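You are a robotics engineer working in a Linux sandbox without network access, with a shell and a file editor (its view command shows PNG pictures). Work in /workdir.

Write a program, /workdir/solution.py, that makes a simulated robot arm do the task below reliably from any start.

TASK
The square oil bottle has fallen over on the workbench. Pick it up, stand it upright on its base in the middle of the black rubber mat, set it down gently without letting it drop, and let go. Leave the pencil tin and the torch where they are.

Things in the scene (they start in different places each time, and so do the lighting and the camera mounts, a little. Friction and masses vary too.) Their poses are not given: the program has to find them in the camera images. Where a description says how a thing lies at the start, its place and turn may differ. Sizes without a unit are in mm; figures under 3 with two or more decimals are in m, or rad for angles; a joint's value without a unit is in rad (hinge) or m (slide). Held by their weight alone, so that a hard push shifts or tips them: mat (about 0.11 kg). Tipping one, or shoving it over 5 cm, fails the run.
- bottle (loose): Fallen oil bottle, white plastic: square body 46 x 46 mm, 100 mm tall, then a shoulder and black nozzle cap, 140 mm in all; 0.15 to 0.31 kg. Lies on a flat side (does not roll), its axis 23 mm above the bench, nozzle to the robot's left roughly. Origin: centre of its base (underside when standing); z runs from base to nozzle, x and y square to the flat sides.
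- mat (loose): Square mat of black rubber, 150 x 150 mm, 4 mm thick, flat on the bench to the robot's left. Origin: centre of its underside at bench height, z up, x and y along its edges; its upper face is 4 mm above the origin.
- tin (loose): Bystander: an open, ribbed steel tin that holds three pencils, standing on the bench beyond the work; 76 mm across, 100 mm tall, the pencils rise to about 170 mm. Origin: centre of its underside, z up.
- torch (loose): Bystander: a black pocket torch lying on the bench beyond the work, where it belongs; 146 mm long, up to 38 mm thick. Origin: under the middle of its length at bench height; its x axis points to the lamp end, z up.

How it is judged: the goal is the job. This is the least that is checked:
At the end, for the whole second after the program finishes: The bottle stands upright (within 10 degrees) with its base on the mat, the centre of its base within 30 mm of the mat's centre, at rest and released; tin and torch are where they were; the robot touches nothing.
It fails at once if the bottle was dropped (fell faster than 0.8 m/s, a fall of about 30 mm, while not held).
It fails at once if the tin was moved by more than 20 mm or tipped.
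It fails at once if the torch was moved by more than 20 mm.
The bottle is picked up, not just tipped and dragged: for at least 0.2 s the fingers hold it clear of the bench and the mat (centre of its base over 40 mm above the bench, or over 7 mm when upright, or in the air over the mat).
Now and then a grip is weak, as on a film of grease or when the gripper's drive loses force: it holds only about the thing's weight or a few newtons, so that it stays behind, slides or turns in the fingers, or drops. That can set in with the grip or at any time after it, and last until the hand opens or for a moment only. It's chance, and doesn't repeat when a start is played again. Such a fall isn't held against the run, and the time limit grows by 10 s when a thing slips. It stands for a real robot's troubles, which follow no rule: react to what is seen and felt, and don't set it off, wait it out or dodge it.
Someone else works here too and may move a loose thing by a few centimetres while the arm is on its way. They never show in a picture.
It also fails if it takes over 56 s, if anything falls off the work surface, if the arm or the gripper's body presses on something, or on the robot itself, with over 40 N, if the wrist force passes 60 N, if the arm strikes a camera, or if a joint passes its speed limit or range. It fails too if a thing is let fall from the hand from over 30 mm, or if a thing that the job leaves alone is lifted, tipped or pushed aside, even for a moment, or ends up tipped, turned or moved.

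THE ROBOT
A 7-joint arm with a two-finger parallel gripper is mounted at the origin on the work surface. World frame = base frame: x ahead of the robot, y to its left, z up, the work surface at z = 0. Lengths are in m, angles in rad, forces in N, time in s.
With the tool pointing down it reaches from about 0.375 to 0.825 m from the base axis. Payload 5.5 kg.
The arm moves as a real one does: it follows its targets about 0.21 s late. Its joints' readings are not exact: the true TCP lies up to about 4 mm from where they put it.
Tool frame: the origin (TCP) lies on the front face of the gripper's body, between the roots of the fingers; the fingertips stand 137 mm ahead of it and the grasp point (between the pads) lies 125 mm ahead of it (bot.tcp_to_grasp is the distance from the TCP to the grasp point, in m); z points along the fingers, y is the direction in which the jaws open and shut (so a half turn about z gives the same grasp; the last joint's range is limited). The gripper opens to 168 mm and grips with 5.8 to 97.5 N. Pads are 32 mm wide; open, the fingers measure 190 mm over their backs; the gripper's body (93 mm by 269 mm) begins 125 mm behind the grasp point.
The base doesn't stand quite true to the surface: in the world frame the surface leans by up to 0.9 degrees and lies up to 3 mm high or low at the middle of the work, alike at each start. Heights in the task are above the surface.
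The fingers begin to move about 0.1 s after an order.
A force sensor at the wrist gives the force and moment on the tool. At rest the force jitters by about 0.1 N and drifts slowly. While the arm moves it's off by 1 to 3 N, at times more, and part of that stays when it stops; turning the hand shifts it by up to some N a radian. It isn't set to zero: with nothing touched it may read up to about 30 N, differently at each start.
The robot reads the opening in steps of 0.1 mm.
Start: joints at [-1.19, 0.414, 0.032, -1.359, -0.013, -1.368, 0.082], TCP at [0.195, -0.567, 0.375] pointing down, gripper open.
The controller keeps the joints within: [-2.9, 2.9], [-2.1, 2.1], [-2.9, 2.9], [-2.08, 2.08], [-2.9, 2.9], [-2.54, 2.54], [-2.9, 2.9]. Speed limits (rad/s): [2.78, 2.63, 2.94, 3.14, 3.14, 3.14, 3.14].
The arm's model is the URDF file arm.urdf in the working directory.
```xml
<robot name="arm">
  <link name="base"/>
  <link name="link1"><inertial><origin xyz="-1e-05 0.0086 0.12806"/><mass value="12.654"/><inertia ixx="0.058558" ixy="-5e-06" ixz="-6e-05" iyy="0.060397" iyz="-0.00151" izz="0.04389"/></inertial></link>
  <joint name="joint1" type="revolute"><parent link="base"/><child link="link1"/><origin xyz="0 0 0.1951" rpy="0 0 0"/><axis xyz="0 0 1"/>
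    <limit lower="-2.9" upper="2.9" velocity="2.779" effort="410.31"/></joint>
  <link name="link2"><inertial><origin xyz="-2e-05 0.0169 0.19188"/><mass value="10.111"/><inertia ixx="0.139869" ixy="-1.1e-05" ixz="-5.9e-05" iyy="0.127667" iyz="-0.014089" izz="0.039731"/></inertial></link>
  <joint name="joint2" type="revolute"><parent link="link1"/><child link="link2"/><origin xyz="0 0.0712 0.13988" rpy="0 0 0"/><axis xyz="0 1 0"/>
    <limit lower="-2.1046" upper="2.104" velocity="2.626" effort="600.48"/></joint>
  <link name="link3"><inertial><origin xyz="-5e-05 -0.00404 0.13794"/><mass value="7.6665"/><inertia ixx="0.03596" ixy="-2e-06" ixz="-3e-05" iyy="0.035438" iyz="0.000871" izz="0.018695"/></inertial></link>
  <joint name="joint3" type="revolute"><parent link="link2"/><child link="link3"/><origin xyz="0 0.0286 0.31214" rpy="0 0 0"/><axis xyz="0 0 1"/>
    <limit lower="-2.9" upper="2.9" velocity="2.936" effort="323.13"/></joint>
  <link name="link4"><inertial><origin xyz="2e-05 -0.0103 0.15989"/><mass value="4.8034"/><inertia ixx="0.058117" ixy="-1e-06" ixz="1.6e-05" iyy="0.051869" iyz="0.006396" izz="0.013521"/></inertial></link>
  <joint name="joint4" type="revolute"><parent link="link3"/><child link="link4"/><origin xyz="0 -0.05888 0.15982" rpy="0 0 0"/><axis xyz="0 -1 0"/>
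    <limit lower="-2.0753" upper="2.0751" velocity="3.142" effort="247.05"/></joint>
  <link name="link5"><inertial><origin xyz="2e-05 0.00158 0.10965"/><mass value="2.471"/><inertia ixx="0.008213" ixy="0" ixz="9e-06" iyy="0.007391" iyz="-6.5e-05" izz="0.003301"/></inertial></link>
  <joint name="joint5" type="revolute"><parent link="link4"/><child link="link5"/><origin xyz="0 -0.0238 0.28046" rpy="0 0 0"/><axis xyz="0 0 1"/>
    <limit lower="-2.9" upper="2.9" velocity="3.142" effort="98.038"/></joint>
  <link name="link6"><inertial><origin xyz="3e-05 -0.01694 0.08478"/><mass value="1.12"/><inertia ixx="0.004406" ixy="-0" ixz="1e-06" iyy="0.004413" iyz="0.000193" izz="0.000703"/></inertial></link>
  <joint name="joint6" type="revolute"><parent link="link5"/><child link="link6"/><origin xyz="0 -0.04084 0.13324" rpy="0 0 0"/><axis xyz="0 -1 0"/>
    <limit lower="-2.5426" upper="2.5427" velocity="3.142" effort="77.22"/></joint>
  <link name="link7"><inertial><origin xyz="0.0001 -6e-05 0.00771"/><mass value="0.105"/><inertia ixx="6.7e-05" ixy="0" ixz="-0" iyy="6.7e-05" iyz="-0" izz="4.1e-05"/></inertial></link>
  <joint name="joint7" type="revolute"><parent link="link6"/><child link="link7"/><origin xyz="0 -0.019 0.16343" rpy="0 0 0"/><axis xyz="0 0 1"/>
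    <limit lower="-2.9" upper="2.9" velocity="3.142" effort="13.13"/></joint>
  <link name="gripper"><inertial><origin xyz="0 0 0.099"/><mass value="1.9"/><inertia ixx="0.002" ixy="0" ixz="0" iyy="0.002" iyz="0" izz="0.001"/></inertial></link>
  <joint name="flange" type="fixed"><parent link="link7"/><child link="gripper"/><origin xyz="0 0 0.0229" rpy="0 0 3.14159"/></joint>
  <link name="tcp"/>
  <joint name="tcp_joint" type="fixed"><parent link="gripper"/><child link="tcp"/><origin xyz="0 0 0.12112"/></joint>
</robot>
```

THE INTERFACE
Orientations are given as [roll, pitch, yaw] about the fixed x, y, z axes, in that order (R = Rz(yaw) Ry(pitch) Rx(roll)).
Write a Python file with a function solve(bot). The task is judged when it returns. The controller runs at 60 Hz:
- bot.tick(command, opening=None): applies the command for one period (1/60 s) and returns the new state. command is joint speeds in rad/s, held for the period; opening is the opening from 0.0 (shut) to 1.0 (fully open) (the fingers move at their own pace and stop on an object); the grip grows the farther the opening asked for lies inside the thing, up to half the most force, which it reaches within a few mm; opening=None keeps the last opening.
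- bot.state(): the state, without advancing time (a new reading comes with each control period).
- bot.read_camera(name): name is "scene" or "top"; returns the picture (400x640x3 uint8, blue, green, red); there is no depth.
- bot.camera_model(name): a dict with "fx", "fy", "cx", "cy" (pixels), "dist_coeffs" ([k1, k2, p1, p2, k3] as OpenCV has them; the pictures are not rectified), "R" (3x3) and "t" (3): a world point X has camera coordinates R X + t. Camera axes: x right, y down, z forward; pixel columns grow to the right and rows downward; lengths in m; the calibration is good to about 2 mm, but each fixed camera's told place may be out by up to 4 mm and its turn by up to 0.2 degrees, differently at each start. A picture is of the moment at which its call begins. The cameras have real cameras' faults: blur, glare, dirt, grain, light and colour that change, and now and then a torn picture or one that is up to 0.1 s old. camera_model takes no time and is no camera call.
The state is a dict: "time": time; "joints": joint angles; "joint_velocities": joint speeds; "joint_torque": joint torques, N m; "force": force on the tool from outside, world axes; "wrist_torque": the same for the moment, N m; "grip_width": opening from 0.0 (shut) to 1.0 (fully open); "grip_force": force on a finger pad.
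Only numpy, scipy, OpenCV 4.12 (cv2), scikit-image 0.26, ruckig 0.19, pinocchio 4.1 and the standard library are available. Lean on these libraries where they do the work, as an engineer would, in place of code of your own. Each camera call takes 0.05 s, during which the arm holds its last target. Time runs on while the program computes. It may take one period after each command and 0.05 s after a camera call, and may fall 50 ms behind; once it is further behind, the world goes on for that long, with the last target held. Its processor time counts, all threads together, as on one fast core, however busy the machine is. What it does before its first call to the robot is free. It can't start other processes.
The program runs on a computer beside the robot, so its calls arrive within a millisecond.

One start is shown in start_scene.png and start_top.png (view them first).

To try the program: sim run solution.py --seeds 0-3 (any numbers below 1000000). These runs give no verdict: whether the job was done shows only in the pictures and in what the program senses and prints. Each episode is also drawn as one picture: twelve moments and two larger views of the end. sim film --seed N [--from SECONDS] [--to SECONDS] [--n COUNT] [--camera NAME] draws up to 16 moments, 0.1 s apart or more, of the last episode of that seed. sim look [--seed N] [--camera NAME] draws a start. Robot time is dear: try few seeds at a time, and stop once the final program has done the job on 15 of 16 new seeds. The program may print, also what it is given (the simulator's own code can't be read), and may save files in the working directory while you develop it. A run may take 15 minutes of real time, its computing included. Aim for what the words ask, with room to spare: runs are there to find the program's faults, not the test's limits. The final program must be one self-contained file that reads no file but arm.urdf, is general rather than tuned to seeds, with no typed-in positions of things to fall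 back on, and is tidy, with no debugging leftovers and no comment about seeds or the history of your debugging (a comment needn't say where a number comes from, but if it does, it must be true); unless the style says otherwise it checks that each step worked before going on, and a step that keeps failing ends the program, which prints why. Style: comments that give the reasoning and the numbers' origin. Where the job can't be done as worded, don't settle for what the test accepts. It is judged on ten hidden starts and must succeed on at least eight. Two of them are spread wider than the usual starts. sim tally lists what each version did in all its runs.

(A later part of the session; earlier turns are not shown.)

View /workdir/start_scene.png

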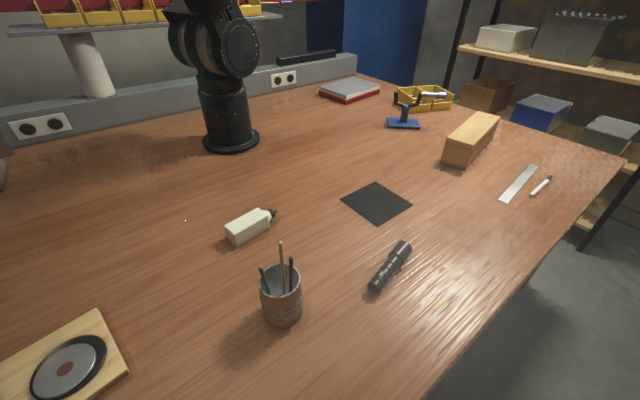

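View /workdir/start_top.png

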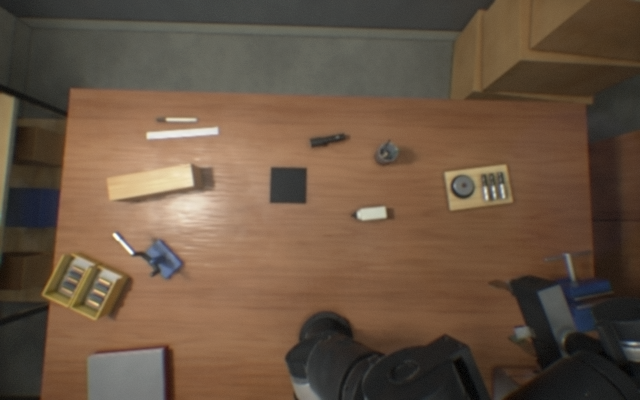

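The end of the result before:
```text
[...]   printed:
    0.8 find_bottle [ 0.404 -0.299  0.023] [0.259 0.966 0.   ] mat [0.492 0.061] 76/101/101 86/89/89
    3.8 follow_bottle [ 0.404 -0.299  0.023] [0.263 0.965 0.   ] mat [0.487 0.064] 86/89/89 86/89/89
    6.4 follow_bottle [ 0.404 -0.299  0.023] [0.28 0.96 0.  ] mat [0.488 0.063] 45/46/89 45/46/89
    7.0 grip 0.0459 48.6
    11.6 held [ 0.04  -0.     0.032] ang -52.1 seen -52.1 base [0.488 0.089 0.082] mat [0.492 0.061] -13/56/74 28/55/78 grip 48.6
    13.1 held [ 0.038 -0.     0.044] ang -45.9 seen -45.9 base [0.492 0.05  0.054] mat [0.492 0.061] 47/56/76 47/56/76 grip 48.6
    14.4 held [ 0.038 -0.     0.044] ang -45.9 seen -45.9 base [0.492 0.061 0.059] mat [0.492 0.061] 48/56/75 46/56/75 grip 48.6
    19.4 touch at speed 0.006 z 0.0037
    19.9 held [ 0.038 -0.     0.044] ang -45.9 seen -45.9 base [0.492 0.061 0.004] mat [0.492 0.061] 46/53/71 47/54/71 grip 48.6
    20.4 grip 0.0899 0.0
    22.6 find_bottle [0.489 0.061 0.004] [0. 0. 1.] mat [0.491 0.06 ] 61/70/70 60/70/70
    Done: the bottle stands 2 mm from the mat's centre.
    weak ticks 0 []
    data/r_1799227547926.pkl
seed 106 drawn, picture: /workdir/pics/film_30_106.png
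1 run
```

```bash
cd /workdir; md5sum solution.py; sim run solution.py --seeds 2000-2007
```

```text
a7fbb1df4d3ab6ad9f48ee2a5b54134f  solution.py
seed 2000: ran (27.52 s, 2.03 s of it while the program computed)
  peaks (forces smoothed over 0.04 s; joint_speed as a share of its limit): {'wrist_N': 9.07, 'joint_speed': 0.54}; upsets: ['bottle was moved 18 mm at 2.3 s']
  printed:
    Done: the bottle stands 1 mm from the mat's centre.
seed 2001: ran (20.82 s, 1.54 s of it while the program computed)
  peaks (forces smoothed over 0.04 s; joint_speed as a share of its limit): {'wrist_N': 10.79, 'joint_speed': 0.54}
  printed:
    Done: the bottle stands 8 mm from the mat's centre.
seed 2002: ran (20.75 s, 1.45 s of it while the program computed)
  peaks (forces smoothed over 0.04 s; joint_speed as a share of its limit): {'wrist_N': 10.12, 'joint_speed': 0.54}
  printed:
    Done: the bottle stands 6 mm from the mat's centre.
seed 2003: ran (20.76 s, 1.44 s of it while the program computed)
  peaks (forces smoothed over 0.04 s; joint_speed as a share of its limit): {'wrist_N': 10.88, 'joint_speed': 0.54}
  printed:
    Done: the bottle stands 6 mm from the mat's centre.
seed 2004: ran (23.15 s, 1.63 s of it while the program computed)
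  peaks (forces smoothed over 0.04 s; joint_speed as a share of its limit): {'wrist_N': 14.74, 'joint_speed': 0.54}; upsets: ['bottle was moved 35 mm at 2.0 s']
  printed:
    Done: the bottle stands 4 mm from the mat's centre.
seed 2005: ran (22.22 s, 1.55 s of it while the program computed)
  peaks (forces smoothed over 0.04 s; joint_speed as a share of its limit): {'wrist_N': 9.85, 'joint_speed': 0.52}; upsets: ['bottle was moved 27 mm at 2.5 s']
  printed:
    Done: the bottle stands 5 mm from the mat's centre.
seed 2006: ran (29.16 s, 1.94 s of it while the program computed)
  peaks (forces smoothed over 0.04 s; joint_speed as a share of its limit): {'wrist_N': 11.02, 'joint_speed': 0.54}; upsets: ['bottle was moved 24 mm at 2.2 s']
  printed:
    Done: the bottle stands 8 mm from the mat's centre.
seed 2007: ran (23.04 s, 1.76 s of it while the program computed)
  peaks (forces smoothed over 0.04 s; joint_speed as a share of its limit): {'wrist_N': 11.9, 'joint_speed': 0.47}; upsets: ['bottle was moved 34 mm at 2.4 s']
  printed:
    Done: the bottle stands 2 mm from the mat's centre.
seed 2000 drawn, picture: /workdir/pics/film_38_2000.png
seed 2001 drawn, picture: /workdir/pics/film_38_2001.png
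seed 2002 drawn, picture: /workdir/pics/film_38_2002.png
seed 2003 drawn, picture: /workdir/pics/film_38_2003.png
seed 2004 drawn, picture: /workdir/pics/film_38_2004.png
seed 2005 drawn, picture: /workdir/pics/film_38_2005.png
seed 2006 drawn, picture: /workdir/pics/film_38_2006.png
seed 2007 drawn, picture: /workdir/pics/film_38_2007.png
8 run
```

```bash
cd /workdir; cat > dev/ends.py <<'E'
import cv2,sys,glob,numpy as np
T=[]
for s in sys.argv[1:]:
    a=cv2.imread(glob.glob(f'pics/film_*_{s}.png')[0]);t=np.hstack([a[780:1020,170:450],a[750:990+0,800:1100]]).copy();cv2.putText(t,s,(3,18),0,.6,(255,255,255),2);T.append(t)
while len(T)%3:T.append(T[0]*0)
cv2.imwrite('pics/ends.png',np.vstack([np.hstack(T[i:i+3]) for i in range(0,len(T),3)]))
E
python dev/ends.py $(seq 2000 2007)
```

View /workdir/pics/ends.png

View /workdir/pics/film_38_2006.png

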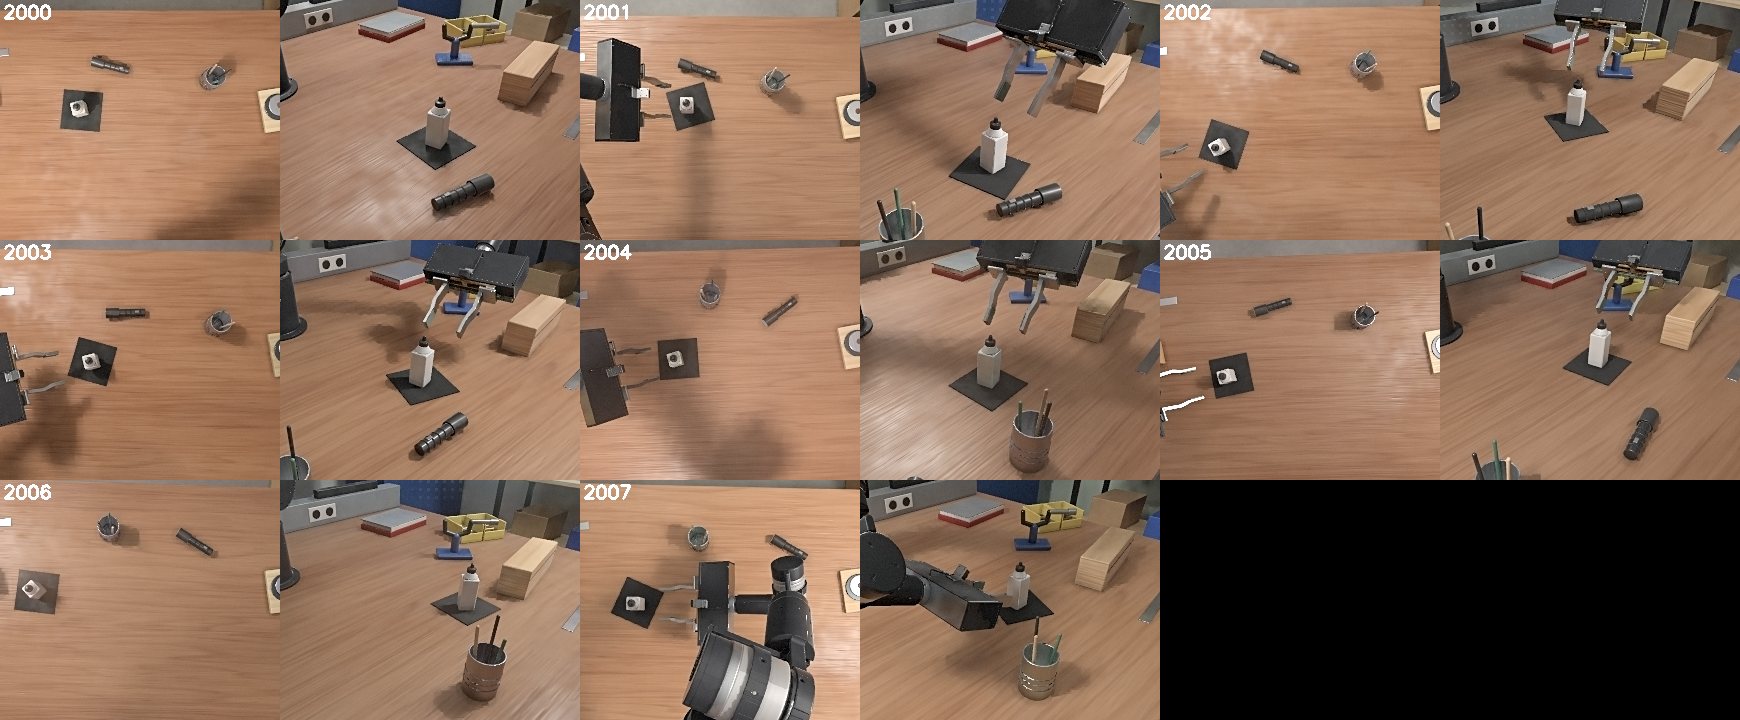

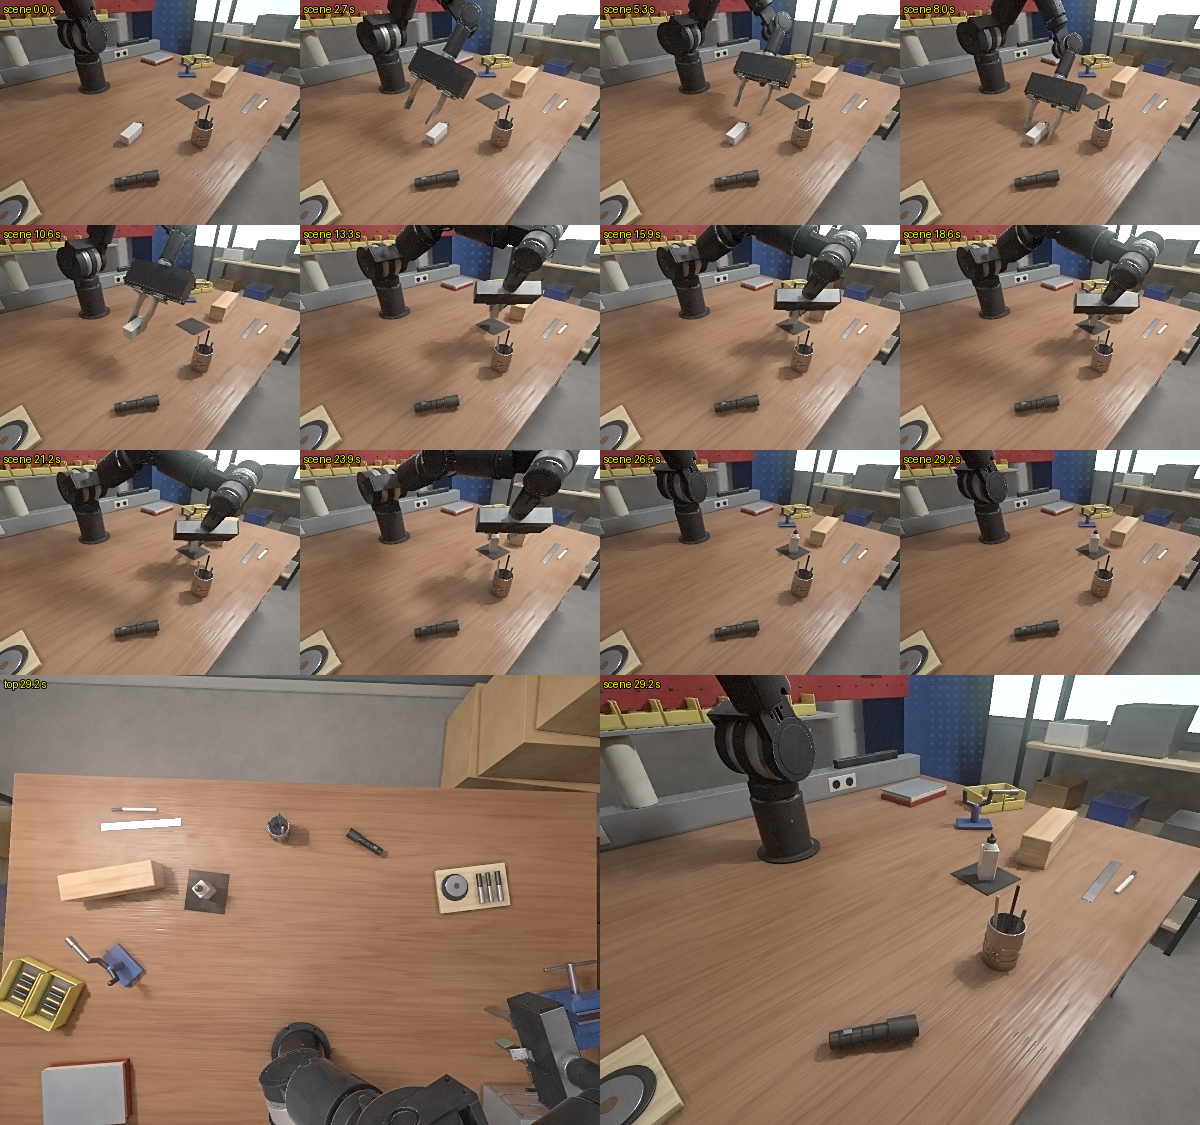

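```bash
cd /workdir; sim run solution.py --seeds 2008-2015 | grep -v drawn; python dev/ends.py $(seq 2008 2015); sim tally
```

View /workdir/pics/ends.png

```text
seed 2008: ran (22.12 s, 1.45 s of it while the program computed)
  peaks (forces smoothed over 0.04 s; joint_speed as a share of its limit): {'wrist_N': 8.03, 'joint_speed': 0.54}
  printed:
    Done: the bottle stands 3 mm from the mat's centre.
seed 2009: ran (22.77 s, 1.6 s of it while the program computed)
  peaks (forces smoothed over 0.04 s; joint_speed as a share of its limit): {'wrist_N': 15.04, 'joint_speed': 0.54}; upsets: ['bottle was moved 31 mm at 2.0 s']
  printed:
    Done: the bottle stands 10 mm from the mat's centre.
seed 2010: ran (21.24 s, 1.46 s of it while the program computed)
  peaks (forces smoothed over 0.04 s; joint_speed as a share of its limit): {'wrist_N': 10.58, 'joint_speed': 0.54}
  printed:
    Done: the bottle stands 6 mm from the mat's centre.
seed 2011: ran (22.82 s, 1.61 s of it while the program computed)
  peaks (forces smoothed over 0.04 s; joint_speed as a share of its limit): {'wrist_N': 14.58, 'joint_speed': 0.54}; upsets: ['bottle was moved 30 mm at 2.4 s']
  printed:
    Done: the bottle stands 7 mm from the mat's centre.
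seed 2012: ran (21.02 s, 1.52 s of it while the program computed)
  peaks (forces smoothed over 0.04 s; joint_speed as a share of its limit): {'wrist_N': 5.77, 'joint_speed': 0.54}
  printed:
    Done: the bottle stands 4 mm from the mat's centre.
seed 2013: ran (49.03 s, 3.36 s of it while the program computed)
  peaks (forces smoothed over 0.04 s; joint_speed as a share of its limit): {'wrist_N': 13.11, 'joint_speed': 0.54}; upsets: ['bottle was moved 24 mm at 2.0 s']
  printed:
    At 27.1 s: the jaws are 1 mm apart, not on the bottle's flat sides.
    Done: the bottle stands 2 mm from the mat's centre.
seed 2014: ran (40.23 s, 2.6 s of it while the program computed)
  peaks (forces smoothed over 0.04 s; joint_speed as a share of its limit): {'wrist_N': 11.53, 'joint_speed': 0.51}; upsets: ['bottle was moved 28 mm at 2.3 s']
  printed:
    Done: the bottle stands 5 mm from the mat's centre.
seed 2015: ran (22.04 s, 1.61 s of it while the program computed)
  peaks (forces smoothed over 0.04 s; joint_speed as a share of its limit): {'wrist_N': 15.43, 'joint_speed': 0.47}; upsets: ['bottle was moved 31 mm at 2.5 s']
  printed:
    Done: the bottle stands 4 mm from the mat's centre.
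8 run
version 1, dev/grab.py: 5 runs, on seeds 0-3,9; peak wrist force 0 N, highest fall 0 mm, largest shift of a thing to be left alone 0 mm
version 2, dev/logged.py: 1 runs, on seeds 3; peak wrist force 31 N, highest fall 0 mm, largest shift of a thing to be left alone 0 mm
version 3, dev/logged.py: 4 runs, on seeds 9,11,27,65; peak wrist force 19 N, highest fall 0 mm, largest shift of a thing to be left alone 0 mm
version 4, dev/logged.py: 4 runs, on seeds 9,65,100-101; peak wrist force 31 N, highest fall 0 mm, largest shift of a thing to be left alone 0 mm
version 5, dev/logged.py: 10 runs, on seeds 9,65,102-109; peak wrist force 21 N, highest fall 0 mm, largest shift of a thing to be left alone 0 mm
version 6, dev/inj_behind.py: 1 runs, on seeds 110; peak wrist force 19 N, highest fall 0 mm, largest shift of a thing to be left alone 0 mm
version 7, dev/inj_drop.py: 1 runs, on seeds 111; peak wrist force 11 N, highest fall 75 mm, largest shift of a thing to be left alone 0 mm
version 8, dev/inj_turn.py: 1 runs, on seeds 112; peak wrist force 13 N, highest fall 0 mm, largest shift of a thing to be left alone 0 mm
version 9, dev/inj_off.py: 1 runs, on seeds 113; peak wrist force 9 N, highest fall 0 mm, largest shift of a thing to be left alone 0 mm
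version 10, dev/inj_stand.py: 1 runs, on seeds 104; peak wrist force 13 N, highest fall 0 mm, largest shift of a thing to be left alone 0 mm
version 11, dev/inj_turn.py: 1 runs, on seeds 106; peak wrist force 18 N, highest fall 0 mm, largest shift of a thing to be left alone 0 mm
version 12, solution.py as it stands: 16 runs, on seeds 2000-2015; peak wrist force 15 N, highest fall 0 mm, largest shift of a thing to be left alone 0 mm
```

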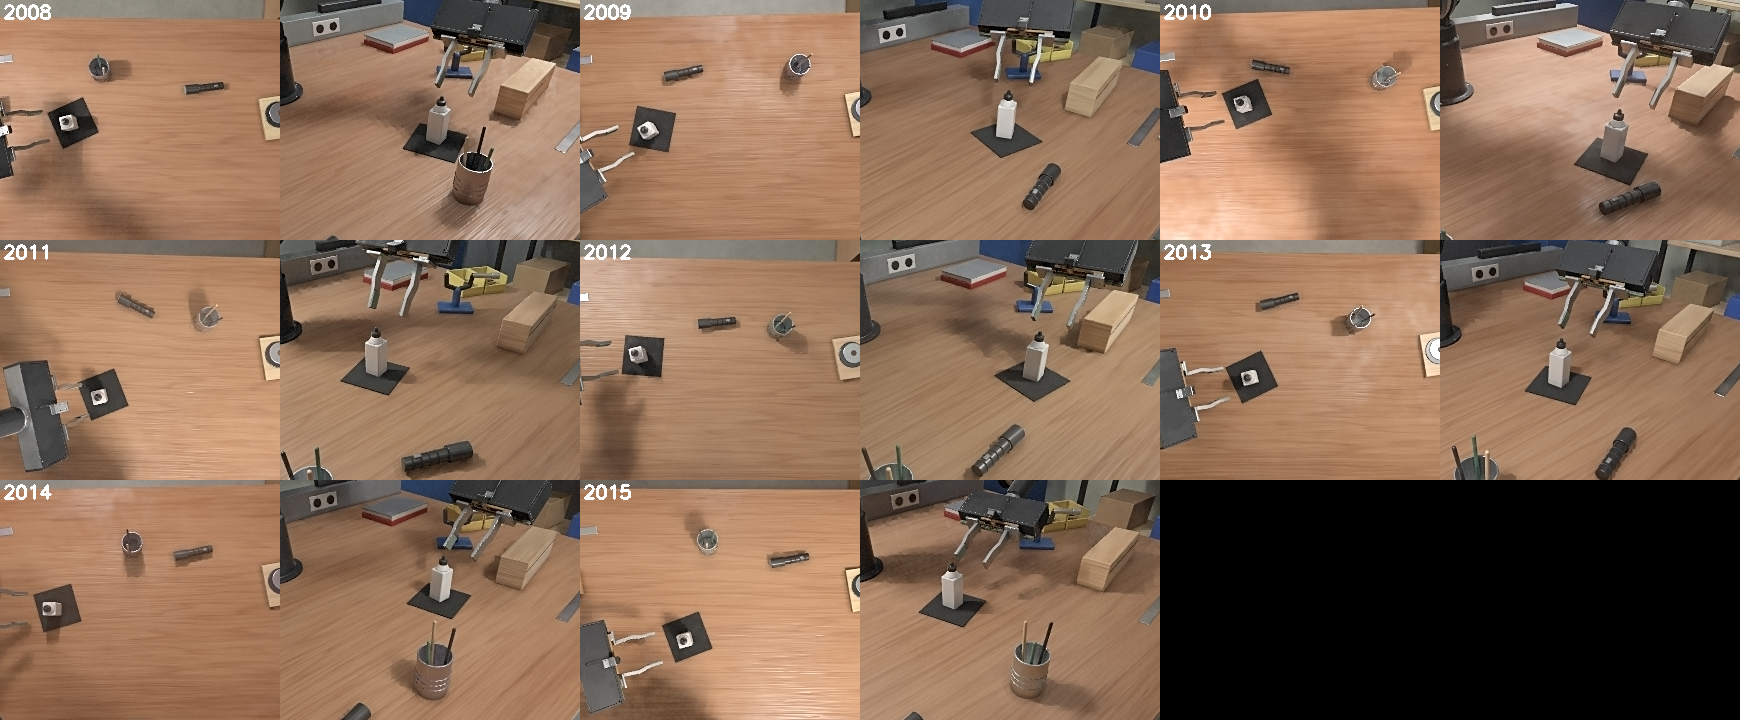

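```bash
cd /workdir; sim film --seed 2013 --from 8 --to 33 --n 16; cp $(ls -t pics/*.png | head -1) /tmp/a.png; sim film --seed 2014 --from 6 --to 34 --n 12; cp $(ls -t pics/*.png | head -1) /tmp/b.png; md5sum solution.py; grep -niE "seed|debug" solution.py
```

View /tmp/a.png

View /tmp/b.png

```text
picture: /workdir/pics/part_0_2013.png
picture: /workdir/pics/part_1_2014.png
a7fbb1df4d3ab6ad9f48ee2a5b54134f  solution.py
```

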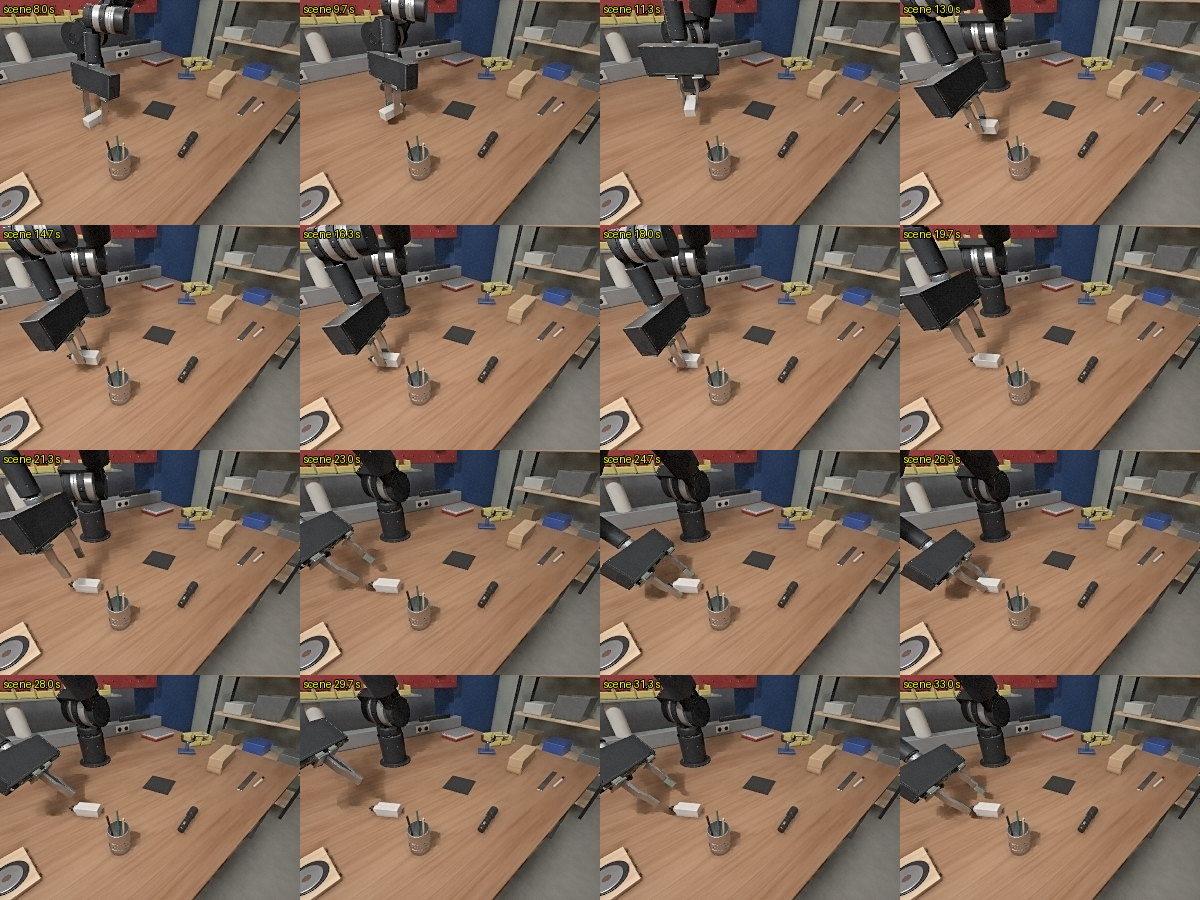

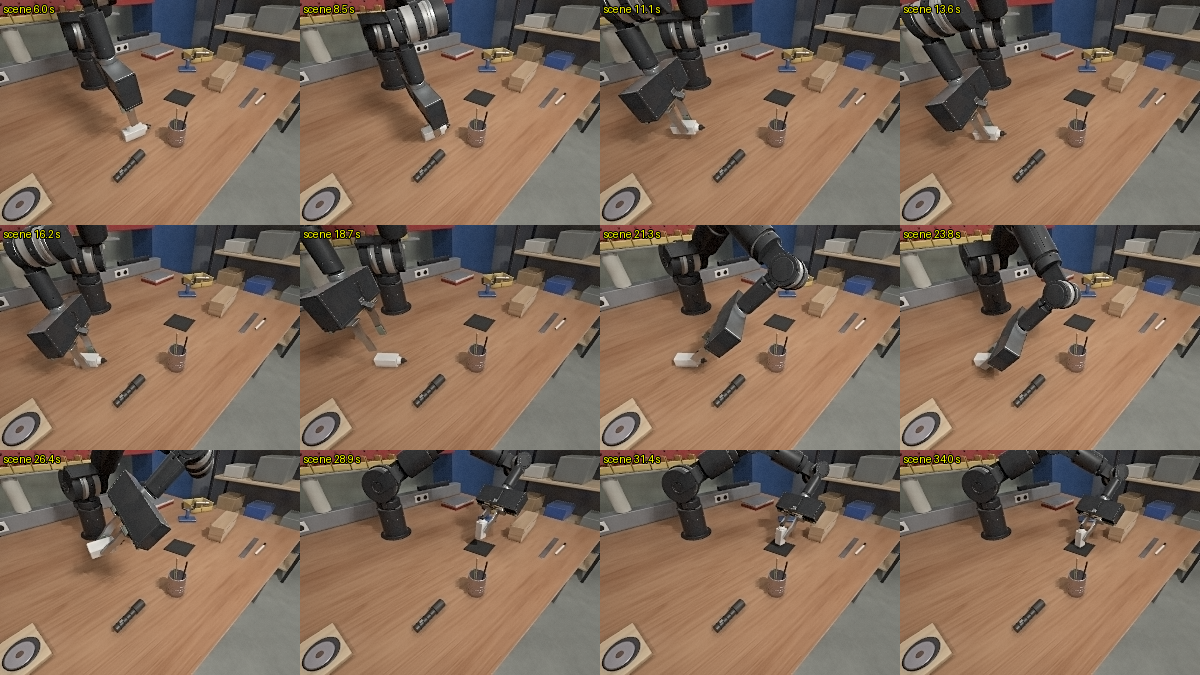

